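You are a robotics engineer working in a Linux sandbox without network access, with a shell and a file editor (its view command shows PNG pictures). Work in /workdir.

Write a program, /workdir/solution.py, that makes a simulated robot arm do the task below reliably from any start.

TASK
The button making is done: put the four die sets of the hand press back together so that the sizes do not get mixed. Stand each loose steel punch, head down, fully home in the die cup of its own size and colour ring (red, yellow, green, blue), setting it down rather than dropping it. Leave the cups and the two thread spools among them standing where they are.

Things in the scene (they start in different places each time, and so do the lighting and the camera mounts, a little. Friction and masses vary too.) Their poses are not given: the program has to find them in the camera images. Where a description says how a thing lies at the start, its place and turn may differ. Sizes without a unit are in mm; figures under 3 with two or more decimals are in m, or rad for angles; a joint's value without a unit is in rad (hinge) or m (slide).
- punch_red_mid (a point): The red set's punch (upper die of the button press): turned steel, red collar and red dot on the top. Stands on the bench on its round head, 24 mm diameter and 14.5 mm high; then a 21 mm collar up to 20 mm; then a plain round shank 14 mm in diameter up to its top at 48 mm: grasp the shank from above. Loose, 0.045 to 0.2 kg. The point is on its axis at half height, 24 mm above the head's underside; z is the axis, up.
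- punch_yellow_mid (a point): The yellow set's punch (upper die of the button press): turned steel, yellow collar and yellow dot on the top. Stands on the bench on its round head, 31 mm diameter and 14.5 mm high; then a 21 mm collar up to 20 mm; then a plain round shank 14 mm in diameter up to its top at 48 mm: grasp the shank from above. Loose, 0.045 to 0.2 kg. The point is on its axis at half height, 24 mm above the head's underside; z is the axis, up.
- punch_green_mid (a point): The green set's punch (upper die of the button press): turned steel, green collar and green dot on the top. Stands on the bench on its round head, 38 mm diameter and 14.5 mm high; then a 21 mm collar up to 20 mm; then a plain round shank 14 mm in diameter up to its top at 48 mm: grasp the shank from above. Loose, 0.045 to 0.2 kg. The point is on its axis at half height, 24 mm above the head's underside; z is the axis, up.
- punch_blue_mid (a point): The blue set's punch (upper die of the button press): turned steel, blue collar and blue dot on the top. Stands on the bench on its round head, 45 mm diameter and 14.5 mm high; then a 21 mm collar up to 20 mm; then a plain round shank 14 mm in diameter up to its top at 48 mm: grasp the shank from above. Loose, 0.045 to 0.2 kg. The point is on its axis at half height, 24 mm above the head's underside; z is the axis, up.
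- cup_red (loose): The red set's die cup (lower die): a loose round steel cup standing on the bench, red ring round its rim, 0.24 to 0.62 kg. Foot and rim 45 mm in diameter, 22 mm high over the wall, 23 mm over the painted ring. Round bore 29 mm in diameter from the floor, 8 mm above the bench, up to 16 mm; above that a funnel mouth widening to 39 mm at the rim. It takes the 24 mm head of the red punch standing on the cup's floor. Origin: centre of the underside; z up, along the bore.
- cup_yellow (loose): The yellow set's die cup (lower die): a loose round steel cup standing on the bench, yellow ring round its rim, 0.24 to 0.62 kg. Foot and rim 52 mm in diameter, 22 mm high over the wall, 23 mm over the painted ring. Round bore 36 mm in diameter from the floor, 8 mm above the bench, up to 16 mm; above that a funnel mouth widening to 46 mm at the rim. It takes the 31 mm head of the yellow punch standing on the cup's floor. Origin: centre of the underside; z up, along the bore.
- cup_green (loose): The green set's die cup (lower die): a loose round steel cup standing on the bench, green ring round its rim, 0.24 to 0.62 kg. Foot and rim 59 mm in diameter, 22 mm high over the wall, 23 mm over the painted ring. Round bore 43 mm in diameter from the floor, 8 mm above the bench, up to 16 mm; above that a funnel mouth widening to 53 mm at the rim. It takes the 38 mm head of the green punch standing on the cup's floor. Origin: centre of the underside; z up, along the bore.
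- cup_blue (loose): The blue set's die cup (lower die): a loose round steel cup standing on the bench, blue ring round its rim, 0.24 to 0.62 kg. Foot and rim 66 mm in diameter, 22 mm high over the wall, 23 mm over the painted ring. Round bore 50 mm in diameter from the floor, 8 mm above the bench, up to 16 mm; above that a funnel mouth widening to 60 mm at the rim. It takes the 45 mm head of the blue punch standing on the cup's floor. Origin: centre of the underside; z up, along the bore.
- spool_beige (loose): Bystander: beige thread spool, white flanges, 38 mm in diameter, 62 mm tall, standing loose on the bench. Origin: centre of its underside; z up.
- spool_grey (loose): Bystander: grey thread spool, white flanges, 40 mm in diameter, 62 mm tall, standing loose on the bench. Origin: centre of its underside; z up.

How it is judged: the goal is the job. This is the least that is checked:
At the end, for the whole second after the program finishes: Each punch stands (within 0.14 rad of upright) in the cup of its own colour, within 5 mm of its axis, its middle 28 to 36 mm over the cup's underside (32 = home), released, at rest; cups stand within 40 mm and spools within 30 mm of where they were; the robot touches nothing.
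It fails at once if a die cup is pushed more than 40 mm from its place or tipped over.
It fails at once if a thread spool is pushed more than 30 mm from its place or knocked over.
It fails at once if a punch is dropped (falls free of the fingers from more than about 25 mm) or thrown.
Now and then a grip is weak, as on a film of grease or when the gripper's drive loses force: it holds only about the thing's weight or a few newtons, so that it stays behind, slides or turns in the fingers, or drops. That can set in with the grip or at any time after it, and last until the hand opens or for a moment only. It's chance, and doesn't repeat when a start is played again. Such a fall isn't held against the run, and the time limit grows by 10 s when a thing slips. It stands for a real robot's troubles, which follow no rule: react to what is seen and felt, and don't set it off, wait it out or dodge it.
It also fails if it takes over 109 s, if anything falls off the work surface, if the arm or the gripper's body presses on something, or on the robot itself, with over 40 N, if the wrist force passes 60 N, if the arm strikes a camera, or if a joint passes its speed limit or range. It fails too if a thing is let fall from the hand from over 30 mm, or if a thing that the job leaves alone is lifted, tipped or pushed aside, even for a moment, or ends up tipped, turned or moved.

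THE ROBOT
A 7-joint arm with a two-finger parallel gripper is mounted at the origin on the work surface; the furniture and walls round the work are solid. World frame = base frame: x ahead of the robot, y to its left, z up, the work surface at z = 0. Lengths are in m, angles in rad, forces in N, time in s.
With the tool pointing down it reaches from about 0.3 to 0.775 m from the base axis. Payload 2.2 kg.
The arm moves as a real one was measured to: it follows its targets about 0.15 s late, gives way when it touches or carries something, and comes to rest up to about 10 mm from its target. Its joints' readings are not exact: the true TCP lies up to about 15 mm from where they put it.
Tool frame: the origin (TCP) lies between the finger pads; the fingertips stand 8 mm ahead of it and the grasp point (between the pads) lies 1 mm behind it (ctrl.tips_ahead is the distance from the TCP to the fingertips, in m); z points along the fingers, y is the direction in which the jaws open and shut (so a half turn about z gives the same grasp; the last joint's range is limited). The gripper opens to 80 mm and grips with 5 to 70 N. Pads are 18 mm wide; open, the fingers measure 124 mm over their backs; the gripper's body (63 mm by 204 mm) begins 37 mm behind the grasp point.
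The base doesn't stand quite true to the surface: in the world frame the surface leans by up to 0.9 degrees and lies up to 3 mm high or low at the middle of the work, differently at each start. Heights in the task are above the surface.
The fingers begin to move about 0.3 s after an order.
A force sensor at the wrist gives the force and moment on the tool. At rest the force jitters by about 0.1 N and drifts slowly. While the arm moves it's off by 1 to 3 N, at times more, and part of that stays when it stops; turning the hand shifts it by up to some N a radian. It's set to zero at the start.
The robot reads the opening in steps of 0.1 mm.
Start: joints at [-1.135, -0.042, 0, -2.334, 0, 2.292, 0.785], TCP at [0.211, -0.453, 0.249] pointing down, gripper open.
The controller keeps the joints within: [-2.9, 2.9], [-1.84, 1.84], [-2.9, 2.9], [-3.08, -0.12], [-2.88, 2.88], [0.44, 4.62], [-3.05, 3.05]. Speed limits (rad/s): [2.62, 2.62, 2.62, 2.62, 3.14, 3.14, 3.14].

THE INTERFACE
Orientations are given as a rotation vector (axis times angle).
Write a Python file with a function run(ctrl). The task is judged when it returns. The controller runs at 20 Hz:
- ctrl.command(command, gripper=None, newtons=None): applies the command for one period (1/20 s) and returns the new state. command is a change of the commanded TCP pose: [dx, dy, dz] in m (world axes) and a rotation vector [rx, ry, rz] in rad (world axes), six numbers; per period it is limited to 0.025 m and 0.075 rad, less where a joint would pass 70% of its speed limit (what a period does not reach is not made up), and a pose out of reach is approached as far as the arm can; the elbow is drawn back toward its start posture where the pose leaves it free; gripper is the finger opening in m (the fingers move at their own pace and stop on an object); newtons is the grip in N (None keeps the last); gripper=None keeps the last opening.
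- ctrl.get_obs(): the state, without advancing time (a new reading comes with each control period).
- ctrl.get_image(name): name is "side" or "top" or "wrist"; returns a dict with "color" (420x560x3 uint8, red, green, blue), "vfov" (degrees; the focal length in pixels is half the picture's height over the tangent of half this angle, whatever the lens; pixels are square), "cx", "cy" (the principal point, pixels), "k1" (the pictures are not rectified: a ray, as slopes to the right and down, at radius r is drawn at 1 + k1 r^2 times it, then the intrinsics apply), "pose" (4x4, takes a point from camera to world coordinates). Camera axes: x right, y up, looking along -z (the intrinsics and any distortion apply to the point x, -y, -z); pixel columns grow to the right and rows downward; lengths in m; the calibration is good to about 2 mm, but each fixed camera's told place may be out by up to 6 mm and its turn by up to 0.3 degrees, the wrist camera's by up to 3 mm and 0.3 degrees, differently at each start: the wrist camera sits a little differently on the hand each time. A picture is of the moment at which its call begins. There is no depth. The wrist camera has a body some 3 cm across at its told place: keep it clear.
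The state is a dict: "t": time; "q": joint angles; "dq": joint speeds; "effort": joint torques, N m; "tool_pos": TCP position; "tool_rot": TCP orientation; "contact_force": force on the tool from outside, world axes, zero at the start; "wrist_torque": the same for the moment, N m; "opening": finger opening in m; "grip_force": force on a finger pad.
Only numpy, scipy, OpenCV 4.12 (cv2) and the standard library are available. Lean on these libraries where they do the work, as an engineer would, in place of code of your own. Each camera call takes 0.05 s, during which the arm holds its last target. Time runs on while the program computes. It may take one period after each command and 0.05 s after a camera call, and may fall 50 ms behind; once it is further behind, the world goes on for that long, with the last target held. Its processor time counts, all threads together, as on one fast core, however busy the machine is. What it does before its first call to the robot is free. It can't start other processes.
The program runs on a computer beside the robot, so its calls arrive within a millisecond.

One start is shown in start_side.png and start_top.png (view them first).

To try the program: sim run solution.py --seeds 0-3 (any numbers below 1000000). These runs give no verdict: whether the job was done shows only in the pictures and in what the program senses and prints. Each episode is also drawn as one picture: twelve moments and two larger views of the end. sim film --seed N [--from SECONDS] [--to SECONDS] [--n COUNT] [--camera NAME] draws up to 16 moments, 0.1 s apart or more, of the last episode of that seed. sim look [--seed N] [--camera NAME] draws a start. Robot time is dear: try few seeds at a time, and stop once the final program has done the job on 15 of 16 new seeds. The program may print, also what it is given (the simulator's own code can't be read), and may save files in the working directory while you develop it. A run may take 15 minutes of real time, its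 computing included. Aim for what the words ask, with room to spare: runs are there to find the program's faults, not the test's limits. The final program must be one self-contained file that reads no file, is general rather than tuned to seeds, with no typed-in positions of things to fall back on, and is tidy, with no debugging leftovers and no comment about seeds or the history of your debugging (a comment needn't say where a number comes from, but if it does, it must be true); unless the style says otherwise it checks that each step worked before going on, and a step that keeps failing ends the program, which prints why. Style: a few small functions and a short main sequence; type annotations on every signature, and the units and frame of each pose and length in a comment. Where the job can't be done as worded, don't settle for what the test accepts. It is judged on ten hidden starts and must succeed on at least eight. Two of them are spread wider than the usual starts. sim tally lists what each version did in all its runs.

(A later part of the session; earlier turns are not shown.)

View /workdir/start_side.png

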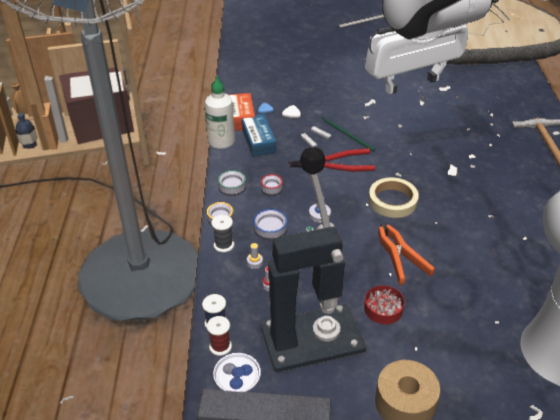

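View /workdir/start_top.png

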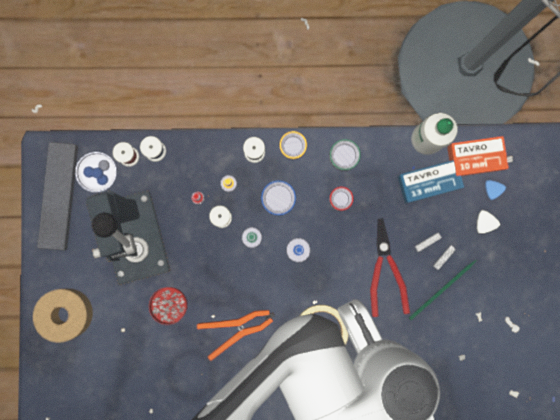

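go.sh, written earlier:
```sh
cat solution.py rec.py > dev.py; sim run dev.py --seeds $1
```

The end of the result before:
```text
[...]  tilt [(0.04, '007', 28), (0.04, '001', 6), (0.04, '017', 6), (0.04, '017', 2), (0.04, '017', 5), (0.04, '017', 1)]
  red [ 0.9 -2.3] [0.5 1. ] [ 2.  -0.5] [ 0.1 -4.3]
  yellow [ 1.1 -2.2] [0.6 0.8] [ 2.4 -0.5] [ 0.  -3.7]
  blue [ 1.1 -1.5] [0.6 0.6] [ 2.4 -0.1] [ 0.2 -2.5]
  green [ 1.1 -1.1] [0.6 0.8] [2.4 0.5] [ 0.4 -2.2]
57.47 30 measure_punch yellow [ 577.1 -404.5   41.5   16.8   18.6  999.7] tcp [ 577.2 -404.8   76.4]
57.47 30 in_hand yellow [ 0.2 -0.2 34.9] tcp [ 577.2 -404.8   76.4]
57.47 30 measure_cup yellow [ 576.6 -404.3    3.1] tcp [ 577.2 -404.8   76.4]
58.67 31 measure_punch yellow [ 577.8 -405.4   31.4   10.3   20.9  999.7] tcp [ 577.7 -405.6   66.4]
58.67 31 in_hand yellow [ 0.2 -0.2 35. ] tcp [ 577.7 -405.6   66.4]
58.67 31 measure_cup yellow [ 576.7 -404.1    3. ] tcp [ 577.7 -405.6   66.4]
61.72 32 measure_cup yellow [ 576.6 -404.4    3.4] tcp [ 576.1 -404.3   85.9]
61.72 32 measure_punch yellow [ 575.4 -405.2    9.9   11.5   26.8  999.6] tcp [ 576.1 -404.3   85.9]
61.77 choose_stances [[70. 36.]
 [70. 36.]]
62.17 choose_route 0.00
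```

```bash
cd /workdir && cat solution.py && cat cmp.py go.sh
```

```text
"""Stand each steel punch in the die cup of its own colour.

The top camera maps the bench, the wrist camera guides the last centimetres and
the force sensor ends each set-down. Beside the hand press the hand leans about
its jaw axis, so that the forearm stays clear of the lever.

Lengths are in m, angles in rad, forces in N. Frames (z up in the first two):
  map    the world as the top camera sees it, with the bench at z = 0
  arm    the world as the joint readings and the wrist camera give it
  tool   origin at the TCP, z along the fingers, y across the jaws, x to the camera
A pose is [x, y, z, yaw, lean]: the TCP, the heading of tool x, and the turn about
the jaw axis that raises the camera's side. A thing's place is its underside's centre.
"""
from collections import deque
from dataclasses import dataclass
from typing import Any, Callable

import cv2
import numpy as np
from scipy.ndimage import gaussian_filter1d
from scipy.optimize import least_squares
from scipy.spatial.transform import Rotation

Array = np.ndarray
Picture = dict[str, Any]
UP = np.array([0.0, 0.0, 1.0])
PERIOD = 0.05  # s

# Sizes in m; heights are above the thing's own underside.
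HEAD_RADIUS = {"red": 0.012, "yellow": 0.0155, "green": 0.019, "blue": 0.0225}
CUP_RADIUS = {colour: radius + 0.0105 for colour, radius in HEAD_RADIUS.items()}
HEAD_TOP, PUNCH_TOP, DOT_RADIUS, COLLAR_RADIUS = 0.0145, 0.048, 0.0055, 0.01035
CUP_FLOOR, CUP_TOP = 0.008, 0.023
SPOOL_RADIUS, SPOOL_TOP = 0.020, 0.062
BOTTLE_RADIUS, BOTTLE_CAP, BOTTLE_TOP = 0.028, 0.16, 0.18
KNOB_HEIGHT = 0.37
# The press as columns [x, y, radius, height]; x and y from its lever's knob, along map axes.
PRESS = np.array([[0, 0, 0.018, 0.39], [-0.015, -0.005, 0.012, 0.33], [-0.028, 0.008, 0.032, 0.245],
                  [0.005, 0.026, 0.030, 0.238], [0.040, 0.037, 0.031, 0.238]])
FULL_PAINT = {"red": 130, "yellow": 170, "green": 50, "blue": 90}  # paint() that counts as fully painted

# How the job is done; lengths in m.
GRASP_HEIGHT, CLOSE_LOOK_HEIGHT, TRAVEL_HEIGHT = 0.037, 0.068, 0.10  # TCP above the punch's underside
CARRY_LIFTS = (0.040, 0.075)  # underside above the bench: clear of cups, clear of spools
HOVER = CUP_TOP + 0.006  # underside above the bench while lining up
OPEN, EMPTY = 0.034, 0.010  # finger openings
GRIP_FORCE, TOUCH_FORCE, BUMP_FORCE = 40.0, 4.0, 14.0  # N
MARGIN, TALL_MARGIN = 0.012, 0.012  # room wanted round everything, and on top of that round tall things
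CARRY_SPEED = 0.14  # m/s
ATTEMPTS = 4

# The arm: modified Denavit-Hartenberg rows [a, d, alpha], and an impedance model fitted to its motion.
LINKS = [(0, 0.333, 0), (0, 0, -np.pi / 2), (0, 0.316, np.pi / 2), (0.0825, 0, np.pi / 2),
         (-0.0825, 0.384, -np.pi / 2), (0, 0, np.pi / 2), (0.088, 0, np.pi / 2)]
TOOL_LENGTH, TOOL_TURN = 0.2112, Rotation.from_euler("z", -np.pi / 4).as_matrix()  # from the last link's frame
POSTURE = np.array([-1.135, -0.042, 0, -2.334, 0, 2.292, 0.785])
DRAWN = np.array([0, 1, 1, 1, 1, 1, 0])  # the joints that the controller draws toward POSTURE
JOINT_STIFFNESS = np.diag([40.0, 30, 50, 25, 35, 25, 10])  # N m / rad
TOOL_STIFFNESS = np.diag([750.0, 750, 750, 15, 15, 15])  # N / m, N m / rad
JOINT_FRICTION = np.array([0.6, 1.3, 0.9, 0.6, 0.8, 1.1, 0.3])  # N m; on the low side, as too much makes the arm hunt
# Balls [x, y, z, radius] round the forearm, in the fifth link's frame.
FOREARM = np.array([[0, 0, 0, 0.055], [0, 0.078, 0, 0.055], [0, 0.083, -0.055, 0.045], [0, 0.075, -0.11, 0.045],
                    [0, 0.055, -0.16, 0.052], [0, 0.015, -0.21, 0.062]])


class StepFailed(Exception):
    """A step did not work; the message says why."""


# ---------------------------------------------------------------- pictures

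def focal(pic: Picture) -> float:
    """Focal length in pixels."""
    return pic["color"].shape[0] / 2 / np.tan(np.radians(pic["vfov"] / 2))


def project(pic: Picture, points: Array) -> Array:
    """Pixels [..., 2] of world points [..., 3]."""
    local = (points - pic["pose"][:3, 3]) @ pic["pose"][:3, :3]
    slope = local[..., :2] * [1, -1] / -local[..., 2:]
    bend = 1 + pic["k1"] * np.minimum((slope ** 2).sum(-1, keepdims=True), 2.0)
    return slope * bend * focal(pic) + [pic["cx"], pic["cy"]]


def unproject(pic: Picture, pixel: Array, height: float) -> Array:
    """World [x, y] at which the pixel's ray passes world z = height."""
    matrix = np.array([[focal(pic), 0, pic["cx"]], [0, focal(pic), pic["cy"]], [0, 0, 1]])
    right, down = cv2.undistortPoints(np.float64([[pixel]]), matrix, np.array([pic["k1"], 0, 0, 0])).ravel()
    ray, eye = pic["pose"][:3, :3] @ [right, -down, -1], pic["pose"][:3, 3]
    return (eye + ray * (height - eye[2]) / ray[2])[:2]


def paint(pic: Picture, colour: str) -> Array:
    """How strongly each pixel shows the colour, in grey levels; about 0 on steel."""
    r, g, b = cv2.split(pic["color"].astype(np.float32))
    if colour == "red":
        return r - g - 1.5 * np.maximum(g - b, 0)
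    if colour == "yellow":
        return np.minimum(r, g) - b
    return g - np.maximum(r, (r + b) / 2) if colour == "green" else b - np.maximum(r, (r + g) / 2)


def sample(image: Array, pixels: Array) -> Array:
    """The image's values at pixels [rows, columns, 2]."""
    return cv2.remap(image, pixels.astype(np.float32), None, cv2.INTER_LINEAR, borderMode=cv2.BORDER_REPLICATE)


def band(image: Array, scale: float, inner: float, outer: float) -> Array:
    """Mean of the image over an annulus (radii in m, scale in pixels per m) about every pixel."""
    size = int(outer * scale) + 1
    distance = np.hypot(*np.mgrid[-size:size + 1, -size:size + 1])
    kernel = np.clip(outer * scale - distance + 0.5, 0, 1)
    if inner:
        kernel *= np.clip(distance - inner * scale + 0.5, 0, 1)
    return cv2.filter2D(image, -1, np.float32(kernel / kernel.sum()))


def unit(image: Array) -> Array:
    """The image clipped to 0..1."""
    return np.clip(image, 0, 1)


# ---------------------------------------------------------------- the map, from the top camera

@dataclass
class Scene:
    """Places [x, y, z] in the map frame; columns are rows of [x, y, radius, height]."""
    cups: dict[str, Array]
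    punches: dict[str, Array]
    bystanders: Array  # columns
    shift: Array  # arm frame less map frame, as last measured

    def obstacles(self, colour: str) -> Array:
        """Columns for everything except the punch of this colour."""
        rows = [[*place[:2], CUP_RADIUS[c], CUP_TOP] for c, place in self.cups.items()]
        for c, (x, y, z) in self.punches.items():
            if c != colour:
                rows += [[x, y, HEAD_RADIUS[c], z + HEAD_TOP], [x, y, 0.008, z + PUNCH_TOP]]
        return np.r_[rows, self.bystanders]


def peaks(pic: Picture, score: Array, height: float, least: float) -> list[Array]:
    """Map places under the score's peaks, best first, for a feature at the given height."""
    score, places = cv2.GaussianBlur(score, (0, 0), 0.8), []
    while (best := cv2.minMaxLoc(score))[1] > least:
        places.append(np.r_[unproject(pic, best[3], height), 0.0])
        cv2.circle(score, best[3], 14, 0, -1)
    return places


def best_peak(pic: Picture, score: Array, height: float, name: str) -> Array:
    """Map place of the one thing that the score picks out."""
    places = peaks(pic, score, height, 0.3)
    if not places:
        raise StepFailed(f"the top camera does not show the {name}")
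    return places[0]


def find_set(pic: Picture, colour: str) -> tuple[Array, Array]:
    """Map places of a cup (painted ring round a light disc) and its punch (painted core in a light disc)."""
    scale, rim, head = focal(pic) / (pic["pose"][2, 3] - CUP_TOP), CUP_RADIUS[colour], HEAD_RADIUS[colour]
    grey = pic["color"].min(2).astype(np.float32)
    light, tint = unit((grey - np.median(grey)) / 70), paint(pic, colour) / (0.4 * FULL_PAINT[colour])
    solid = np.maximum(light, unit(tint - 0.5))
    beside = (band(tint, scale, 0, rim - 0.007).clip(0) + band(tint, scale, rim + 0.003, rim + 0.007).clip(0)) / 2
    cup = (unit(band(tint, scale, rim - 0.003, rim) - beside)
           * unit(band(light, scale, 0, rim - 0.005) - band(light, scale, rim + 0.002, rim + 0.006)))
    punch = (unit(band(tint, scale, 0, 0.009) - np.maximum(band(tint, scale, 0.013, 0.019), 0))
             * unit(band(solid, scale, head - 0.006, head - 0.001) - band(solid, scale, head + 0.002, head + 0.007)))
    return best_peak(pic, cup, CUP_TOP, f"{colour} cup"), best_peak(pic, punch, 0.02, f"{colour} punch")


def find_bystanders(pic: Picture, dies: list[Array]) -> Array:
    """Map columns for the spools (white discs), the press (warm black knob) and the glue bottle (green cap)."""
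    spool, knob, cap = focal(pic) / (pic["pose"][2, 3] - np.array([SPOOL_TOP, KNOB_HEIGHT, BOTTLE_CAP]))
    r, g, b = cv2.split(cv2.blur(pic["color"].astype(np.float32), (3, 3)) + 1)
    white = unit((pic["color"].min(2).astype(np.float32) - 150) / 50)
    black = unit((0.9 - np.maximum(r, b) / np.median(b)) / 0.2)
    warm = np.clip((r - g) / (r + g) / 0.04, -1.5, 1.5)
    green = unit(paint(pic, "green") / 30) * unit((110 - r) / 40)
    spools = peaks(pic, band(white, spool, 0.005, 0.018) - band(white, spool, 0.023, 0.028), SPOOL_TOP, 0.6)
    warmer = band(warm, knob, 0, 0.015) - band(warm, knob, 0.019, 0.025)
    presses = peaks(pic, band(black, knob, 0, 0.016) ** 2 * warmer, KNOB_HEIGHT, 0.4)
    bottles = peaks(pic, band(green, cap, 0, 0.010) * unit(2 * band(white, cap, 0.015, 0.022)), BOTTLE_CAP, 0.4)
    rows = [[*place[:2], SPOOL_RADIUS, SPOOL_TOP] for place in spools
            if np.linalg.norm(dies - place, axis=1).min() > 0.025]
    for x, y, _ in presses[:1]:
        rows += list(PRESS + [x, y, TALL_MARGIN, 0])
    rows += [[x, y, BOTTLE_RADIUS + TALL_MARGIN, BOTTLE_TOP] for x, y, _ in bottles]
    return np.reshape(rows, (-1, 4))


def survey(pic: Picture) -> Scene:
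    """Map the bench from one top picture."""
    cups, punches = {}, {}
    for colour in HEAD_RADIUS:
        cups[colour], punches[colour] = find_set(pic, colour)
    return Scene(cups, punches, find_bystanders(pic, [*cups.values(), *punches.values()]), np.zeros(3))


# ---------------------------------------------------------------- close measurement, from the wrist camera

def circle(centre: Array, radius: float, angles: Array) -> Array:
    """Points of a level circle."""
    return centre + radius * np.c_[np.cos(angles), np.sin(angles), 0 * angles]


def level_view(pic: Picture, image: Array, centre: Array, reach: float) -> tuple[Array, Array]:
    """The image redrawn at 1 mm a pixel on the level plane about centre (arm frame), and each pixel's point."""
    y, x = np.mgrid[-reach:reach:0.001, -reach:reach:0.001]
    points = centre + np.dstack([x, y, 0 * x])
    return sample(image, project(pic, points)), points


def fit_outline(pic: Picture, image: Array, outline: Callable[[Array, float], Array], params: Array,
                prior: Callable[[Array], Array]) -> tuple[Array, Array]:
    """Fit outline(params, outward offset) to edges where the image falls; gives params and which points found an edge.

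    prior(params) adds residuals in pixels that steady what the picture leaves open.
    """
    for reach in (6, 4, 3):  # pixels
        pixels = project(pic, outline(params, 0.0))
        normals = project(pic, outline(params, 1e-4)) - pixels
        normals /= np.linalg.norm(normals, axis=1, keepdims=True)
        steps = np.arange(-reach, reach + 0.1, 0.25)
        profiles = sample(image, pixels[:, None] + normals[:, None] * steps[:, None])
        fall = -4 * gaussian_filter1d(profiles, 3, axis=1, order=1, mode="nearest")
        peak = fall.max(1)
        weights = np.maximum(fall - 0.6 * peak[:, None], 0) * (abs(steps - steps[fall.argmax(1), None]) < 1.5) + 1e-9
        edges = pixels + normals * (weights @ steps / weights.sum(1))[:, None]
        strong = peak > max(0.2 * np.percentile(peak, 90), 6)
        fit = least_squares(
            lambda p: np.r_[((project(pic, outline(p, 0.0)) - edges) * normals).sum(1) * strong, prior(p)],
            params, loss="cauchy", f_scale=0.4, x_scale=1e-3, max_nfev=8)
        params = fit.x
    return params, strong & (abs(fit.fun[:len(strong)]) < 0.9)


def measure_cup(pic: Picture, colour: str, guess: Array) -> Array:
    """Place of the cup (arm frame) from its painted ring, whose size gives the range."""
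    image, rim, eye = paint(pic, colour), CUP_RADIUS[colour], pic["pose"][:3, 3]
    view, points = level_view(pic, unit(image / FULL_PAINT[colour]), guess + CUP_TOP * UP, 0.065)
    sizes = np.linspace(0.88, 1.12, 9)
    scores = np.array([band(view, 1000, r - 0.001, r + 0.001) - band(view, 1000, r - 0.005, r - 0.003)
                       for r in sizes * (rim - 0.0015)])
    size, row, column = np.unravel_index(scores[:, 35:-35, 35:-35].argmax(), scores[:, 35:-35, 35:-35].shape)
    start = eye + (points[row + 35, column + 35] - eye) / sizes[size] - CUP_TOP * UP
    angles = np.linspace(0, 2 * np.pi, 48, endpoint=False)

    def outline(place: Array, out: float) -> Array:
        centre = place + CUP_TOP * UP
        return np.r_[circle(centre, rim - 0.0028 - out, angles), circle(centre, rim - 0.0002 + out, angles)]

    place, found = fit_outline(pic, image, outline, start, lambda p: 100 * (p[2:] - guess[2]))
    if found.mean() < 0.18 or np.linalg.norm(place - guess) > 0.045:
        raise StepFailed(f"the wrist camera does not show the {colour} cup")
    return place


def measure_punch(pic: Picture, colour: str, guess: Array, reach: float = 0.03) -> tuple[Array, Array]:
    """Place and axis of a standing punch (arm frame) from the dot on its top and the foot of its collar."""
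    painted = unit(paint(pic, colour) / FULL_PAINT[colour])
    dark = 255 - pic["color"].min(2).astype(np.float32)  # paint, lit or shaded, against bright steel
    layers = np.dstack([painted, unit((195 - dark) / 100) * (1 - painted)])
    view, points = level_view(pic, layers, guess + PUNCH_TOP * UP, reach + 0.008)
    score = band(view, 1000, 0, 0.0045)[..., 0] * band(view, 1000, 0.0056, 0.007)[..., 1]
    _, best, _, (column, row) = cv2.minMaxLoc(score)
    round_dot = np.linspace(0, 2 * np.pi, 32, endpoint=False)
    near_side = np.arctan2(pic["pose"][1, 1], pic["pose"][0, 1]) + np.linspace(-0.75, 0.75, 16)

    def outline(p: Array, out: float) -> Array:  # p: the dot's centre, then the tilt about x and y times PUNCH_TOP
        rings = np.r_[circle(np.zeros(3), DOT_RADIUS + out, round_dot),
                      circle((HEAD_TOP - PUNCH_TOP) * UP, COLLAR_RADIUS + out, near_side)]
        return p[:3] + Rotation.from_rotvec(np.r_[p[3:], 0] / PUNCH_TOP).apply(rings)

    without_collar = None
    for tilt in [np.zeros(3), *circle(np.zeros(3), 0.014, np.arange(8) * np.pi / 4)]:
        params, found = fit_outline(pic, dark, outline, np.r_[points[row, column], tilt[:2]], lambda p: 100 * p[3:])
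        if best < 0.25 or found[:32].mean() < 0.7 or abs(params[2] - PUNCH_TOP - guess[2]) > 0.014 + 0.3 * reach:
< truncated lines 280-407 >
...float(total.min())


# ---------------------------------------------------------------- motion, in the arm frame

class Arm:
    """Drives the TCP along smooth paths, making up for the friction and sag of the joints."""

    def __init__(self, ctrl: Any) -> None:
        self.ctrl, self.obs = ctrl, ctrl.get_obs()
        self.sent = self.obs["tool_pos"].copy(), self.turn()
        self.pose = np.r_[self.obs["tool_pos"], self.turn().as_euler("ZYX")[0], 0.0]  # where the TCP should be
        self.history = deque([self.pose] * 5, maxlen=5)  # the oldest is where the lagging arm is due by now
        self.sag, self.trim = np.zeros(6), np.zeros(6)  # added to the pose: position, rotation vector
        self.slide = np.zeros(7)  # the way each joint is being moved, -1 to 1
        self.holding = False

    def turn(self) -> Rotation:
        """Measured tool orientation."""
        return Rotation.from_rotvec(self.obs["tool_rot"])

    def correction(self) -> Array:
        """Offset to the pose that overcomes each joint's friction the way it must go, plus PI feedback."""
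        jacobian, due, last = kinematics(self.obs["q"][None])[2][0], self.history[0], self.history[-2]
        error = np.r_[due[:3] - self.obs["tool_pos"], (orientation(due) * self.turn().inv()).as_rotvec()]
        motion = np.r_[self.pose[:3] - last[:3], (orientation(self.pose) * orientation(last).inv()).as_rotvec()]
        slow = np.linalg.norm((self.pose - due) * [1, 1, 1, 0.2, 0.2]) < 0.01
        drift = 0.027 * DRAWN * (POSTURE - self.obs["q"])
        wanted = drift + np.linalg.pinv(jacobian) @ (motion + 0.08 * slow * error - jacobian @ drift)
        self.slide = np.clip(self.slide + wanted / 0.001, -1, 1)
        self.sag = self.sag + 0.04 * error if slow else 0.9 * self.sag
        stiffness = JOINT_STIFFNESS + jacobian.T @ TOOL_STIFFNESS @ jacobian
        return jacobian @ np.linalg.solve(stiffness, JOINT_FRICTION * self.slide) + 0.2 * error + self.sag

    def step(self, pose: Array, correcting: bool = True, **grip: float) -> None:
        """Aim at the pose for one period."""
        self.pose = pose
        self.history.append(pose)
        if correcting:
            self.trim = self.correction()
        position, turn = pose[:3] + self.trim[:3], Rotation.from_rotvec(self.trim[3:]) * orientation(pose)
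        change = np.r_[position - self.sent[0], (turn * self.sent[1].inv()).as_rotvec()]
        change /= max(1, np.linalg.norm(change[:3]) / 0.024, np.linalg.norm(change[3:]) / 0.072)
        self.sent = self.sent[0] + change[:3], Rotation.from_rotvec(change[3:]) * self.sent[1]
        self.obs = self.ctrl.command(change, **grip)
        if self.holding and self.obs["opening"] < EMPTY:
            self.holding = False
            raise StepFailed("the punch slipped out of the fingers")

    def move(self, end: Array, speed: float, control: Array | None = None) -> None:
        """Move to a pose at a peak speed in m/s, straight or on a curve; back off from anything hit."""
        start, rest = self.pose, self.obs["contact_force"]
        control = (start + end) / 2 if control is None else control
        legs = abs(control - start) + abs(end - control)
        seconds = max(1.5 * np.linalg.norm(legs[:3]) / speed, 1.5 * legs[3] / 1.1, 1.5 * legs[4] / 0.6,
                      np.sqrt(6 * np.linalg.norm(legs[:3]) / 0.6), 0.15)
        for t in np.linspace(0, 1, int(seconds / PERIOD) + 2)[1:]:
            self.step(curve(start, control, end, t * t * (3 - 2 * t)))
            if np.linalg.norm(self.obs["contact_force"] - rest) > BUMP_FORCE:
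                self.step(self.history[0], correcting=False)
                raise StepFailed("the hand bumped into something")

    def move_to(self, position: Array, speed: float = 0.2, tolerance: float = 0.003) -> None:
        """Move the TCP straight to a position and wait until it stands there."""
        self.move(np.r_[position, self.pose[3:]], speed)
        self.settle(tolerance)

    def settle(self, tolerance: float) -> None:
        """Wait, for at most 1.2 s, until the TCP stands within the tolerance of its pose."""
        for _ in range(24):
            before = self.obs["tool_pos"]
            self.step(self.pose)
            if (np.linalg.norm(self.obs["tool_pos"] - self.pose[:3]) < tolerance
                    and np.linalg.norm(self.obs["tool_pos"] - before) < 0.0004):
                return

    def lower(self, lowest: float) -> None:
        """Descend slowly until something bears on the hand or the TCP reaches z = lowest."""
        rest = self.obs["contact_force"][2]
        while self.obs["tool_pos"][2] > lowest and self.pose[2] > lowest - 0.008:
            self.step(self.pose - [0, 0, 0.022 * PERIOD, 0, 0])
            if self.obs["contact_force"][2] - rest > TOUCH_FORCE:
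                break
        self.pose = np.r_[self.pose[:2], self.obs["tool_pos"][2], self.pose[3:]]

    def fingers(self, opening: float) -> None:
        """Open or shut the fingers and wait until they stop."""
        self.holding = False
        for count in range(30):
            before = self.obs["opening"]
            self.step(self.pose, correcting=False, gripper=opening, newtons=GRIP_FORCE)
            if abs(self.obs["opening"] - opening) < 0.003 or count > 8 and abs(self.obs["opening"] - before) < 0.0002:
                return

    def look(self) -> Picture:
        """A wrist picture, with self.obs of the same moment."""
        self.obs = self.ctrl.get_obs()
        return self.ctrl.get_image("wrist")


# ---------------------------------------------------------------- the job

def travel(arm: Arm, scene: Scene, end: Array, columns: Array) -> None:
    """Take the empty hand to a pose in the map frame."""
    shift = np.r_[scene.shift, 0, 0]
    if arm.pose[2] < TRAVEL_HEIGHT + shift[2] - 0.01:
        arm.move(np.r_[arm.pose[:2], TRAVEL_HEIGHT + shift[2], arm.pose[3:]], 0.2)
    control, _ = choose_route(arm.pose - shift, end, columns)
    arm.step(arm.pose, gripper=OPEN)
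    arm.move(end + shift, 0.35, control + shift)
    arm.settle(0.006)


def pick(arm: Arm, scene: Scene, colour: str) -> Array:
    """Grasp the punch under the hand by its shank; gives its place in the tool frame."""
    place, _ = measure_punch(arm.look(), colour, scene.punches[colour] + scene.shift)
    arm.move_to(place + CLOSE_LOOK_HEIGHT * UP, tolerance=0.003)
    place, axis = measure_punch(arm.look(), colour, place, 0.01)
    scene.shift = place - scene.punches[colour]
    arm.move_to(place + GRASP_HEIGHT * axis, 0.1, 0.0015)
    arm.fingers(0.0)
    if not EMPTY < arm.obs["opening"] < 0.017:
        raise StepFailed(f"the fingers stopped at {1000 * arm.obs['opening']:.1f} mm, not on the shank")
    held = in_hand(arm, arm.look(), colour, arm.turn().inv().apply(place - arm.obs["tool_pos"]))
    arm.holding = True
    return held


def in_hand(arm: Arm, pic: Picture, colour: str, guess: Array) -> Array:
    """Place of the held punch in the tool frame, as is the guess."""
    place, _ = measure_punch(pic, colour, arm.obs["tool_pos"] + arm.turn().apply(guess), 0.015)
    return arm.turn().inv().apply(place - arm.obs["tool_pos"])


def carry(arm: Arm, scene: Scene, colour: str, stance: Array, held: Array) -> Array:
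    """Carry the punch over its cup to [yaw, lean], low if there is a way; held and the result: its tool-frame place."""
    shift, columns, routes = np.r_[scene.shift, 0, 0], scene.obstacles(colour), []
    for lift in CARRY_LIFTS:
        start = np.r_[(arm.pose - shift)[:2], lift + GRASP_HEIGHT, arm.pose[3:]]
        end = np.r_[scene.cups[colour][:2], lift + GRASP_HEIGHT, stance]
        control, penalty = choose_route(start, end, columns, HEAD_RADIUS[colour])
        routes.append((penalty + 10 * lift, start + shift, control + shift, end + shift))
    _, start, control, end = min(routes, key=lambda route: route[0])
    arm.move_to(start[:3], 0.12, 0.005)
    now = in_hand(arm, arm.look(), colour, held)
    if np.linalg.norm(now - held) > 0.006 or arm.obs["grip_force"] < GRIP_FORCE / 2:
        raise StepFailed("the grip on the punch is giving way")
    arm.move(end, CARRY_SPEED, control)
    arm.settle(0.005)
    return now


def seat(arm: Arm, scene: Scene, colour: str, held: Array) -> Array:
    """Line up the punch (held: its tool-frame place), set it down and let go; gives the cup's arm-frame place."""
    cup = scene.cups[colour] + scene.shift
    for looks_left in (2, 1, 0):
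        pic = arm.look()
        held, cup = in_hand(arm, pic, colour, held), measure_cup(pic, colour, cup)
        target = cup + HOVER * UP - arm.turn().apply(held)
        if not looks_left or np.all(abs(target - arm.obs["tool_pos"]) < [0.002, 0.002, 0.004]):
            break
        arm.move_to(target, 0.12, 0.0015)
    scene.shift = cup - scene.cups[colour]
    arm.move(np.r_[target[:2], arm.pose[2:]], 0.05)
    seated = target[2] - HOVER + CUP_FLOOR  # TCP height with the punch on the cup's floor
    for _ in range(2):
        arm.lower(seated - 0.004)
        if arm.pose[2] < seated + 0.006:
            arm.fingers(OPEN)
            return cup
    raise StepFailed("the punch stopped short of the cup's floor")


def check_seated(arm: Arm, colour: str, cup: Array) -> None:
    """Rise, and see that the punch stands upright on the floor of the cup (place in the arm frame)."""
    arm.move_to(np.r_[arm.pose[:2], cup[2] + 0.085], 0.1, 0.005)
    pic = arm.look()
    cup = measure_cup(pic, colour, cup)
    place, axis = measure_punch(pic, colour, cup + CUP_FLOOR * UP, 0.015)
    off, tilt = place - cup - CUP_FLOOR * UP, np.arccos(axis[2])
    report = f"{1000 * np.hypot(*off[:2]):.1f} mm off the axis, {1000 * off[2]:+.1f} mm high, tilted {tilt:.2f} rad"
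    if np.hypot(*off[:2]) > 0.0045 or not -0.007 < off[2] < 0.004 or tilt > 0.12:
        raise StepFailed(f"the punch is not home: {report}")
    print(f"{colour}: home at {arm.obs['t']:.0f} s, {report}")


def transfer(arm: Arm, scene: Scene, colour: str) -> None:
    """One try at putting a punch into its cup."""
    columns = scene.obstacles(colour)
    at_punch, at_cup = choose_stances(scene.punches[colour], scene.cups[colour], columns, arm.pose[3])
    travel(arm, scene, np.r_[scene.punches[colour][:2], TRAVEL_HEIGHT, at_punch], columns)
    held = pick(arm, scene, colour)
    grasp = arm.pose
    try:
        cup = seat(arm, scene, colour, carry(arm, scene, colour, at_cup, held))
    except StepFailed:
        if arm.holding:
            put_back(arm, scene, colour, grasp)
        raise
    check_seated(arm, colour, cup)
    scene.punches[colour] = scene.cups[colour] + CUP_FLOOR * UP


def put_back(arm: Arm, scene: Scene, colour: str, grasp: Array) -> None:
    """Set the held punch down at the pose (arm frame) where it was grasped."""
    if np.linalg.norm((arm.pose - grasp)[:2]) > 0.005:
        shift, height = np.r_[scene.shift, 0, 0], CARRY_LIFTS[-1] + GRASP_HEIGHT + scene.shift[2]
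        arm.move(np.r_[arm.pose[:2], height, arm.pose[3:]], 0.12)
        end = np.r_[grasp[:2], height, grasp[3:]]
        control, _ = choose_route(arm.pose - shift, end - shift, scene.obstacles(colour), HEAD_RADIUS[colour])
        arm.move(end, CARRY_SPEED, control + shift)
    arm.move_to(grasp[:3] + 0.022 * UP, 0.12)
    arm.lower(grasp[2] - 0.002)
    arm.fingers(OPEN)


def find_again(arm: Arm, scene: Scene, colour: str, first: Picture, home: Array) -> None:
    """Let go and map the punch anew: under the hand, or from home (arm-frame pose) by the change since first."""
    arm.fingers(OPEN)
    arm.move_to(np.r_[arm.pose[:2], TRAVEL_HEIGHT + scene.shift[2]], 0.12, 0.005)
    arm.fingers(0.06)  # out of the camera's way
    try:
        place, _ = measure_punch(arm.look(), colour, np.r_[arm.pose[:2], scene.shift[2]], 0.05)
        scene.punches[colour] = place - scene.shift
    except StepFailed:
        travel(arm, scene, home - np.r_[scene.shift, 0, 0], scene.obstacles(colour))
        pic = arm.ctrl.get_image("top")
        gain = (paint(pic, colour) - np.maximum(paint(first, colour), 0)) / (0.4 * FULL_PAINT[colour])
        for place in peaks(pic, band(gain, focal(pic) / pic["pose"][2, 3], 0, 0.008), 0.02, 0.25)[:1]:
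            scene.punches[colour] = place


def fit_set(arm: Arm, scene: Scene, colour: str, first: Picture, home: Array) -> None:
    """Put a punch into its cup, trying again after a slip or a miss; first was taken at home (arm-frame pose)."""
    for _ in range(ATTEMPTS):
        try:
            return transfer(arm, scene, colour)
        except StepFailed as why:
            if arm.holding:
                raise StepFailed(f"the {colour} punch cannot be put down: {why}") from why
            print(f"{colour}: {why} (at {arm.obs['t']:.1f} s)")
            find_again(arm, scene, colour, first, home)
    raise StepFailed(f"the {colour} punch is not in its cup after {ATTEMPTS} tries")


def run(ctrl: Any) -> None:
    """Put the four die sets together."""
    arm = Arm(ctrl)
    home = np.r_[Rotation.from_euler("z", -0.2).apply(arm.pose[:3]), arm.pose[3:]]  # out of the top camera's way
    try:
        arm.move(home, 0.3)
        arm.settle(0.01)
        first = ctrl.get_image("top")
        scene = survey(first)
        for colour in sorted(HEAD_RADIUS, key=lambda c: scene.punches[c][1]):
            fit_set(arm, scene, colour, first, home)
        print("all four punches are home")
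    except StepFailed as why:
        print(f"stopped: {why}")
import numpy as np,pickle,glob,importlib,sys,cv2
from scipy.spatial.transform import Rotation as R
np.set_printoptions(precision=1,suppress=True,linewidth=200)
for mod in sys.argv[1:]:
    S=importlib.import_module(mod);H=[];D={};T=[];fails=[];Z={};B=[]
    mm=cv2.minMaxLoc
    for f in sorted(glob.glob('d/r_*'))[1:]:
        log,ims,calls=pickle.load(open(f,'rb'));prev=None;cup=None
        for name,t,i,a,out in calls:
            if name=='measure_cup' and not isinstance(out,str): cup=(i,S.measure_cup(ims[i][1],*a))
            if name!='measure_punch':continue
            try: p,ax=S.measure_punch(ims[i][1],*a)
            except S.StepFailed: fails.append((f[4:7],i));continue
            o=ims[i][2];T.append((np.arccos(ax[2]),f[4:7],i))
            if o['opening']<.02:
                h=R.from_rotvec(o['tool_rot']).inv().apply(p-o['tool_pos'])
                if prev is not None: H.append((round(np.linalg.norm(h-prev)*1000,1),f[4:7],i))
                prev=h
            else:
                prev=None
                if cup and cup[0]==i: d=(p-cup[1])*1000;D.setdefault(a[0],[]).append((np.hypot(*d[:2]),d[2]-8))
    print(mod,len(T),'fails',fails);print(' hand',np.median([h[0] for h in H]),[(float(a),b,c) for a,b,c in sorted(H)[-8:]]);print(' tilt',[(round(float(a),2),b,c) for a,b,c in sorted(T)[-6:]])
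    for c,v in D.items(): v=np.array(v);print(' ',c,v.mean(0),v.std(0),v.max(0),v.min(0))
cat solution.py rec.py > dev.py; sim run dev.py --seeds $1
```

```bash
cd /workdir && sed -n 272,300p solution.py; cat > t20.py <<'E'
import numpy as np,pickle,glob,cv2,solution as S
np.set_printoptions(precision=4,suppress=True)
tiles=[]
for n,ii in (('020',28),('016',9)):
    log,ims,calls=pickle.load(open(glob.glob(f'd/r_{n}*')[0],'rb'))
    for name,t,i,a,out in calls:
        if name=='measure_punch' and i==ii:
            pic=ims[i][1];im=cv2.resize(pic['color'][...,::-1],None,fx=2,fy=2)
            fo=S.fit_outline
            def f(pic,image,outline,params,prior):
                p,fd=fo(pic,image,outline,params,prior);print(params,p,fd[:32].mean(),fd[32:].mean(),a[1])
                if not params[3:].any():
                    for q in S.project(pic,outline(params,0)):cv2.circle(im,tuple(int(v) for v in q*2),1,(0,255,0),-1)
                    for q in S.project(pic,outline(p,0)):cv2.circle(im,tuple(int(v) for v in q*2),1,(0,0,255),-1)
                return p,fd
            S.fit_outline=f
            try:print(S.measure_punch(pic,*a))
            except Exception as e:print(e)
            S.fit_outline=fo;tiles.append(im)
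cv2.imwrite('m.png',np.vstack(tiles))
E
python3 t20.py
```

View /workdir/m.png

```text
        rings = np.r_[circle(np.zeros(3), DOT_RADIUS + out, round_dot),
                      circle((HEAD_TOP - PUNCH_TOP) * UP, COLLAR_RADIUS + out, near_side)]
        return p[:3] + Rotation.from_rotvec(np.r_[p[3:], 0] / PUNCH_TOP).apply(rings)

    without_collar = None
    for tilt in [np.zeros(3), *circle(np.zeros(3), 0.014, np.arange(8) * np.pi / 4)]:
        params, found = fit_outline(pic, dark, outline, np.r_[points[row, column], tilt[:2]], lambda p: 100 * p[3:])
        if best < 0.25 or found[:32].mean() < 0.7 or abs(params[2] - PUNCH_TOP - guess[2]) > 0.014 + 0.3 * reach:
            continue
        if found[32:].mean() > 0.8:
            axis = Rotation.from_rotvec(np.r_[params[3:], 0] / PUNCH_TOP).apply(UP)
            return params[:3] - PUNCH_TOP * axis, axis
        if not tilt.any():
            without_collar = params[:3] - PUNCH_TOP * UP, UP
    if without_collar:  # seen from straight above, the shank hides the collar
        return without_collar
    raise StepFailed(f"the wrist camera does not show the {colour} punch standing")


# ---------------------------------------------------------------- planning, in the map frame

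def orientation(pose: Array) -> Rotation:
    """Tool orientation of a pose [5] or of poses [n, 5]."""
    return Rotation.from_euler("ZYX", np.stack([pose[..., 3], -pose[..., 4], np.full(pose.shape[:-1], np.pi)], -1))


def hand_balls() -> Array:
    """Balls [x, y, z, radius] in the tool frame round the open fingers, the gripper's body, wrist and camera."""
    fingers = [[0, side * y, z, 0.012] for side in (-1, 1) for y, z in ((0.021, 0), (0.029, -0.014), (0.029, -0.03))]
[ 0.555  -0.1624  0.0598  0.      0.    ] [ 0.5573 -0.1632  0.0965 -0.0001 -0.    ] 0.15625 0.0 [ 0.578  -0.1844  0.0118]
[ 0.555  -0.1624  0.0598  0.014   0.    ] [ 0.5564 -0.1621  0.0778 -0.0001 -0.0001] 0.125 0.0 [ 0.578  -0.1844  0.0118]
[ 0.555  -0.1624  0.0598  0.0099  0.0099] [ 0.5609 -0.1639  0.1349 -0.0004 -0.0002] 0.21875 0.0 [ 0.578  -0.1844  0.0118]
[ 0.555  -0.1624  0.0598  0.      0.014 ] [ 0.5549 -0.1619  0.0632  0.0003  0.0054] 0.125 0.0 [ 0.578  -0.1844  0.0118]
[ 0.555  -0.1624  0.0598 -0.0099  0.0099] [ 0.556  -0.1622  0.0759 -0.0001 -0.0001] 0.125 0.0 [ 0.578  -0.1844  0.0118]
[ 0.555  -0.1624  0.0598 -0.014   0.    ] [ 0.5561 -0.1621  0.0764  0.0004 -0.0001] 0.125 0.0 [ 0.578  -0.1844  0.0118]
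[ 0.555  -0.1624  0.0598 -0.0099 -0.0099] [ 0.5593 -0.1638  0.1153 -0.0098 -0.011 ] 0.1875 0.4375 [ 0.578  -0.1844  0.0118]
[ 0.555  -0.1624  0.0598 -0.     -0.014 ] [ 0.5584 -0.1636  0.1094 -0.0001 -0.0001] 0.125 0.0 [ 0.578  -0.1844  0.0118]
[ 0.555  -0.1624  0.0598  0.0099 -0.0099] [ 0.5559 -0.1635  0.0874  0.0001 -0.    ] 0.09375 0.0 [ 0.578  -0.1844  0.0118]
the wrist camera does not show the blue punch standing
[ 0.3869 -0.3177  0.0935  0.      0.    ] [ 0.3813 -0.2974  0.0643  0.0016  0.0006] 0.4375 1.0 [ 0.3779 -0.2967  0.0455]
[ 0.3869 -0.3177  0.0935  0.014   0.    ] [ 0.3864 -0.315   0.0906  0.0082  0.0061] 0.1875 0.25 [ 0.3779 -0.2967  0.0455]
[ 0.3869 -0.3177  0.0935  0.0099  0.0099] [ 0.3867 -0.3165  0.0927  0.01    0.004 ] 0.1875 0.4375 [ 0.3779 -0.2967  0.0455]
[ 0.3869 -0.3177  0.0935  0.      0.014 ] [ 0.3832 -0.308   0.079  -0.0064  0.0175] 0.40625 0.125 [ 0.3779 -0.2967  0.0455]
[ 0.3869 -0.3177  0.0935 -0.0099  0.0099] [ 0.3848 -0.3156  0.0882 -0.0149  0.0071] 0.46875 0.4375 [ 0.3779 -0.2967  0.0455]
[ 0.3869 -0.3177  0.0935 -0.014   0.    ] [ 0.3853 -0.3108  0.0806 -0.0203 -0.0017] 0.28125 0.625 [ 0.3779 -0.2967  0.0455]
[ 0.3869 -0.3177  0.0935 -0.0099 -0.0099] [ 0.3869 -0.3145  0.0871 -0.0131 -0.0074] 0.375 0.5625 [ 0.3779 -0.2967  0.0455]
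[ 0.3869 -0.3177  0.0935 -0.     -0.014 ] [ 0.3881 -0.3166  0.0922  0.0014 -0.0147] 0.34375 0.0625 [ 0.3779 -0.2967  0.0455]
[ 0.3869 -0.3177  0.0935  0.0099 -0.0099] [ 0.3877 -0.3164  0.0926  0.0115 -0.0118] 0.21875 0.0625 [ 0.3779 -0.2967  0.0455]
the wrist camera does not show the green punch standing
```

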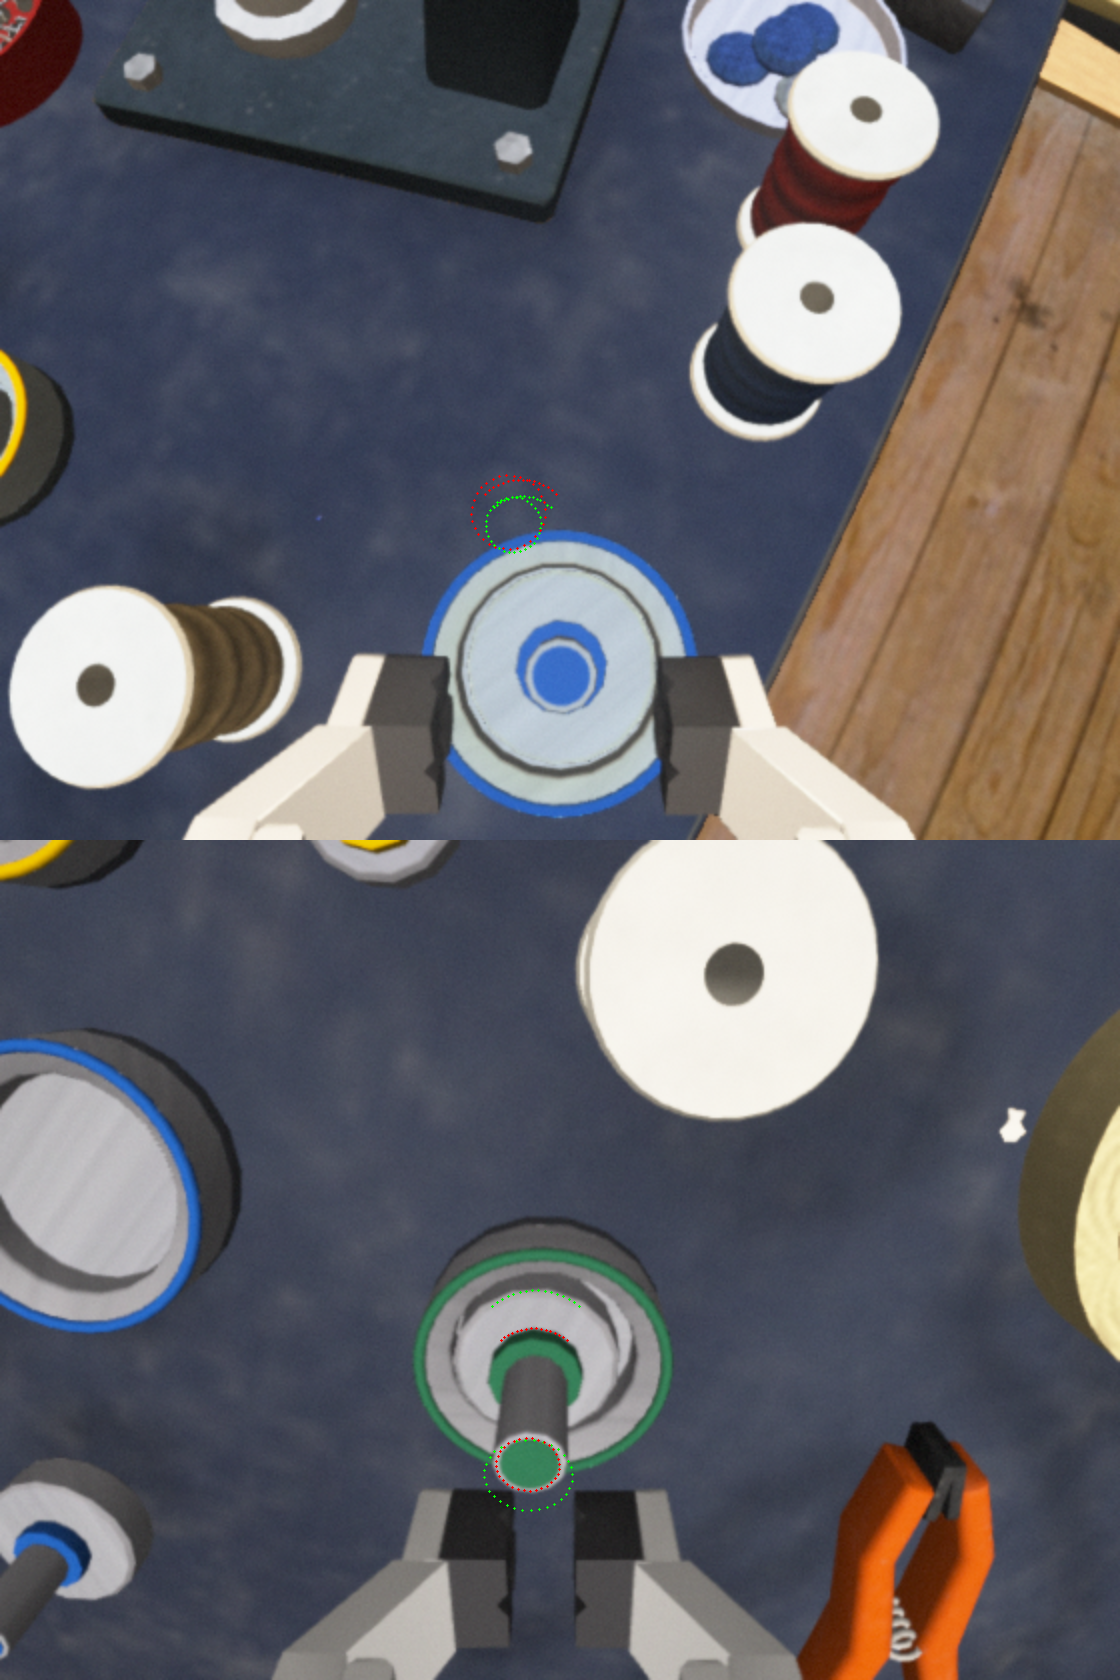

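```bash
cd /workdir && cat > t21.py <<'E'
import numpy as np,pickle,glob,cv2
from solution import *
log,ims,calls=pickle.load(open(glob.glob(f'd/r_020*')[0],'rb'))
for name,t,i,a,out in calls:
    if name=='measure_punch' and i==28:
        pic=ims[i][1];colour,guess,reach=a
        painted = unit(paint(pic, colour) / FULL_PAINT[colour])
        dark = 255 - pic["color"].min(2).astype(np.float32)
        layers = np.dstack([painted, unit((195 - dark) / 100) * (1 - painted)])
        view, points = level_view(pic, layers, guess + PUNCH_TOP * UP, reach + 0.008)
        score = band(view, 1000, 0, 0.0045)[..., 0] * band(view, 1000, 0.0056, 0.007)[..., 1]
        print(cv2.minMaxLoc(score),score[18:28,18:28].max())
        cv2.imwrite('m.png',cv2.resize(np.hstack([view[...,0],view[...,1],score])*255,None,fx=8,fy=8,interpolation=0))
E
python3 t21.py
```

View /workdir/m.png

```text
(0.0, 0.5544180870056152, (0, 0), (0, 45)) 0.5091672
[ WARN:0@0.326] global loadsave.cpp:1063 imwrite_ Unsupported depth image for selected encoder is fallbacked to CV_8U.
```

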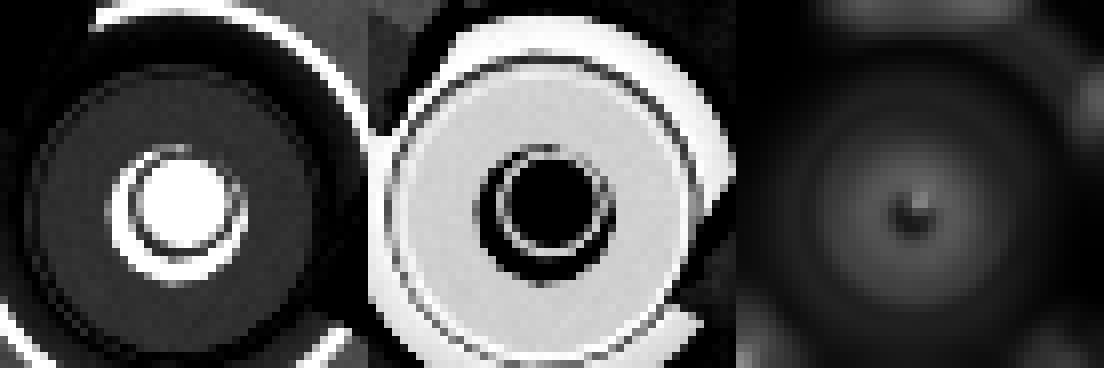

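```bash
cd /workdir && python3 - <<'E'
s=open('solution.py').read()
s=s.replace("cv2.minMaxLoc(score)\n    round_dot","cv2.minMaxLoc(score[8:-8, 8:-8])  # the filters mirror the view's border\n    dot = points[row + 8, column + 8]\n    round_dot")
s=s.replace("np.r_[points[row, column], tilt[:2]]","np.r_[dot, tilt[:2]]")
s=s.replace("level_view(pic, layers, guess + PUNCH_TOP * UP, reach + 0.008)","level_view(pic, layers, guess + PUNCH_TOP * UP, reach + 0.014)")
open('solution.py','w').write(s)
E
python3 cmp.py solution; awk 'length>120' solution.py; sed -n 300,412p solution.py
```

```text
solution 592 fails [('015', 5), ('015', 6), ('015', 7), ('015', 9), ('015', 10), ('015', 12), ('015', 13), ('015', 15), ('015', 16), ('016', 9), ('017', 29), ('017', 31), ('017', 32), ('017', 34), ('017', 35), ('017', 37), ('017', 38), ('017', 40), ('017', 41), ('018', 5), ('018', 47), ('018', 49), ('018', 50), ('018', 51)]
 hand 0.1 [(0.7, '013', 29), (0.7, '019', 4), (0.7, '019', 9), (0.8, '013', 19), (0.8, '019', 14), (2.3, '013', 18), (3.5, '016', 33), (4.0, '010', 4)]
 tilt [(0.04, '007', 28), (0.04, '001', 6), (0.04, '017', 6), (0.04, '017', 2), (0.04, '017', 5), (0.04, '017', 1)]
  red [ 0.9 -2.3] [0.5 1. ] [ 2.  -0.5] [ 0.1 -4.3]
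  yellow [ 1.1 -2.2] [0.6 0.8] [ 2.4 -0.5] [ 0.  -3.7]
  blue [ 1.1 -1.5] [0.6 0.6] [ 2.4 -0.1] [ 0.2 -2.5]
  green [ 1.1 -1.1] [0.6 0.8] [2.4 0.5] [ 0.4 -2.2]
    """Balls [x, y, z, radius] in the tool frame round the open fingers, the gripper's body, wrist and camera."""
    fingers = [[0, side * y, z, 0.012] for side in (-1, 1) for y, z in ((0.021, 0), (0.029, -0.014), (0.029, -0.03))]
    palm = [[x, y, -0.046, 0.009] for x in (-0.025, 0.025) for y in np.linspace(-0.095, 0.095, 9)]
    body = [[0, y, -0.078, 0.036] for y in (-0.072, 0, 0.072)]
    return np.array(fingers + palm + body + [[0.082, 0, -0.084, 0.024], [0, 0, -0.136, 0.05], [0, 0, -0.22, 0.05]])


def kinematics(joints: Array) -> tuple[Array, Array, Array]:
    """Link frames [n, 7, 4, 4], TCPs [n, 3] and TCP Jacobians [n, 6, 7] in the base frame, for joints [n, 7]."""
    frame, frames = np.eye(4), []
    for (a, d, alpha), angle in zip(LINKS, joints.T):
        c, s = np.cos(alpha), np.sin(alpha)
        spin = np.tile(np.eye(4), (len(angle), 1, 1))
        spin[:, 0, 0] = spin[:, 1, 1] = np.cos(angle)
        spin[:, 1, 0], spin[:, 0, 1] = np.sin(angle), -np.sin(angle)
        frame = frame @ np.array([[1, 0, 0, a], [0, c, -s, -d * s], [0, s, c, d * c], [0, 0, 0, 1]]) @ spin
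        frames.append(frame)
    frames = np.stack(frames, 1)
    axes, origins = frames[..., :3, 2], frames[..., :3, 3]
    tcp = origins[:, 6] + TOOL_LENGTH * axes[:, 6]
    return frames, tcp, np.dstack([np.cross(axes, tcp[:, None] - origins), axes]).transpose(0, 2, 1)


def inverse_kinematics(poses: Array, turns: Array) -> Array:
    """Joints [n, 7] at which the controller comes to rest for poses [n, 5] with tool axes turns [n, 3, 3]."""
    joints, bearing = np.tile([0, 0.5, 0, -2.1, 0, 2.4, 0], (len(poses), 1)), np.arctan2(poses[:, 1], poses[:, 0])
    joints[:, 0], joints[:, 6] = bearing, np.pi / 4 + bearing - poses[:, 3]
    for _ in range(6):
        frames, tcp, jacobian = kinematics(joints)
        twist = np.cross(frames[:, 6, :3, :3] @ TOOL_TURN, turns, axis=1).sum(2) / 2
        pull = 0.8 * DRAWN * (POSTURE - joints)
        error = np.c_[poses[:, :3] - tcp, twist][..., None] - jacobian @ pull[..., None]
        across = jacobian.transpose(0, 2, 1)
        change = pull + (across @ np.linalg.solve(jacobian @ across + 1e-4 * np.eye(6), error))[..., 0]
        joints += change / np.maximum(1, abs(change).max(1, keepdims=True) / 0.4)
    return joints


def carried(balls: Array, turns: Array, origins: Array) -> Array:
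    """Balls [k, 4] of a body frame as they lie [n, k, 4] when that frame has the given turns and origins."""
    centres = origins[:, None] + balls[:, :3] @ turns.transpose(0, 2, 1)
    return np.dstack([centres, np.tile(balls[:, 3], (len(turns), 1))])


def crowding(poses: Array, columns: Array, load_radius: float = 0.0) -> Array:
    """Penalty [...] for poses [..., 5]: 0 with MARGIN all round and easy wrist joints, 1 at a touch, then more."""
    flat = poses.reshape(-1, 5)
    turns = orientation(flat).as_matrix()
    joints = inverse_kinematics(flat, turns)
    frames, tcp, _ = kinematics(joints)
    balls = np.float32(np.hstack([carried(hand_balls(), turns, flat[:, :3]),
                                  carried(FOREARM, frames[:, 4, :3, :3], frames[:, 4, :3, 3])]))
    gap = np.full(len(flat), MARGIN)
    for x, y, radius, height in columns.astype(np.float32):
        away = np.hypot(flat[:, 0] - x, flat[:, 1] - y)
        near = away < (0.3 if height > 0.1 else 0.15)
        b = balls[near]
        beside, over = np.hypot(b[..., 0] - x, b[..., 1] - y) - radius, b[..., 2] - height
        gaps = np.hypot(beside.clip(0), over.clip(0)) + np.maximum(beside, over).clip(None, 0) - b[..., 3]
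        gap[near] = np.minimum(gap[near], gaps.min(1))
        if load_radius:
            gap = np.minimum(gap, np.maximum(away - radius - load_radius, flat[:, 2] - GRASP_HEIGHT - height))
    strain = np.maximum(abs(joints[:, 4:]) - [1.2, 2.85, 2.6], 0).sum(1)  # wrist twisted, straight or wound up
    strain += 10 * np.linalg.norm(tcp - flat[:, :3], axis=1)  # out of reach
    return ((1 - gap / MARGIN) ** 2 + (strain / 0.1) ** 2).reshape(poses.shape[:-1])


def choose_stances(punch: Array, cup: Array, columns: Array, yaw_now: float) -> tuple[Array, Array]:
    """[yaw, lean] for the pick and for the set-down: one lean, room all the way down, little turning."""
    leans, yaws = np.radians(np.arange(0, 43, 6)), np.radians(np.arange(-100, 141, 10))
    costs = []
    for place in (punch, cup + CUP_FLOOR * UP):
        heights = (place[2] + GRASP_HEIGHT, CLOSE_LOOK_HEIGHT, TRAVEL_HEIGHT)
        poses = np.array([[[[*place[:2], z, yaw, lean] for z in heights] for yaw in yaws] for lean in leans])
        costs.append(crowding(poses, columns).max(2))
    turning = abs(yaws - yaw_now)[:, None] + abs(yaws[:, None] - yaws)
    halfway = np.array([[[*(punch + cup)[:2] / 2, TRAVEL_HEIGHT, yaw, lean] for yaw in yaws] for lean in leans])
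    passed = (yaws[:, None, None] - yaws) * (yaws[:, None] - yaws) < 0  # [pick, set-down, yaw between them]
    on_the_way = (crowding(halfway, columns[:0])[:, None, None] * passed).max(3)
    total = costs[0][:, :, None] + costs[1][:, None, :] + on_the_way + 0.02 * turning + 0.3 * leans[:, None, None]
    lean, pick, place = np.unravel_index(total.argmin(), total.shape)
    return np.array([yaws[pick], leans[lean]]), np.array([yaws[place], leans[lean]])


def curve(start: Array, control: Array, end: Array, share: Array) -> Array:
    """Poses along a quadratic Bezier curve."""
    return (1 - share) ** 2 * start + 2 * share * (1 - share) * control + share ** 2 * end


def drop_risk(paths: Array, columns: Array, load_radius: float) -> Array:
    """Penalty [n] for carrying along paths [n, k, 5] over things, or beyond the patch on which the dies stand."""
    places = paths[..., None, :2]
    over = (np.linalg.norm(places - columns[:, :2], axis=-1) < columns[:, 2] + load_radius).any(2)
    patch = np.r_[columns[columns[:, 3] < SPOOL_TOP, :2], paths[:, 0, :2]]
    beyond = np.maximum(patch.min(0) - places, places - patch.max(0)).clip(0)
    return 0.5 * over.mean(1) + 30 * beyond.max((1, 2, 3))


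def choose_route(start: Array, end: Array, columns: Array, load_radius: float = 0.0) -> tuple[Array, float]:
    """Control pose of the roomiest short curve between two poses, and its penalty."""
    detours = [[0, 0]] + [[r * np.cos(a), r * np.sin(a)] for r in (0.05, 0.11, 0.18) for a in np.arange(8) * np.pi / 4]
    middle = (start + end) / 2
    controls = np.array([np.r_[middle[:2] + detour, rest[2:]] for rest in (middle, start, end) for detour in detours])
    paths = curve(start, controls[:, None], end, np.linspace(0, 1, 22)[1:-1, None])
    penalty = crowding(paths, columns, load_radius)
    total = penalty.max(1) + penalty.mean(1) + np.linalg.norm((controls - middle) * [1, 1, 1, 0.1, 0.1], axis=1)
    if load_radius:
        total += drop_risk(paths, columns, load_radius)
    return controls[total.argmin()], float(total.min())


# ---------------------------------------------------------------- motion, in the arm frame
```

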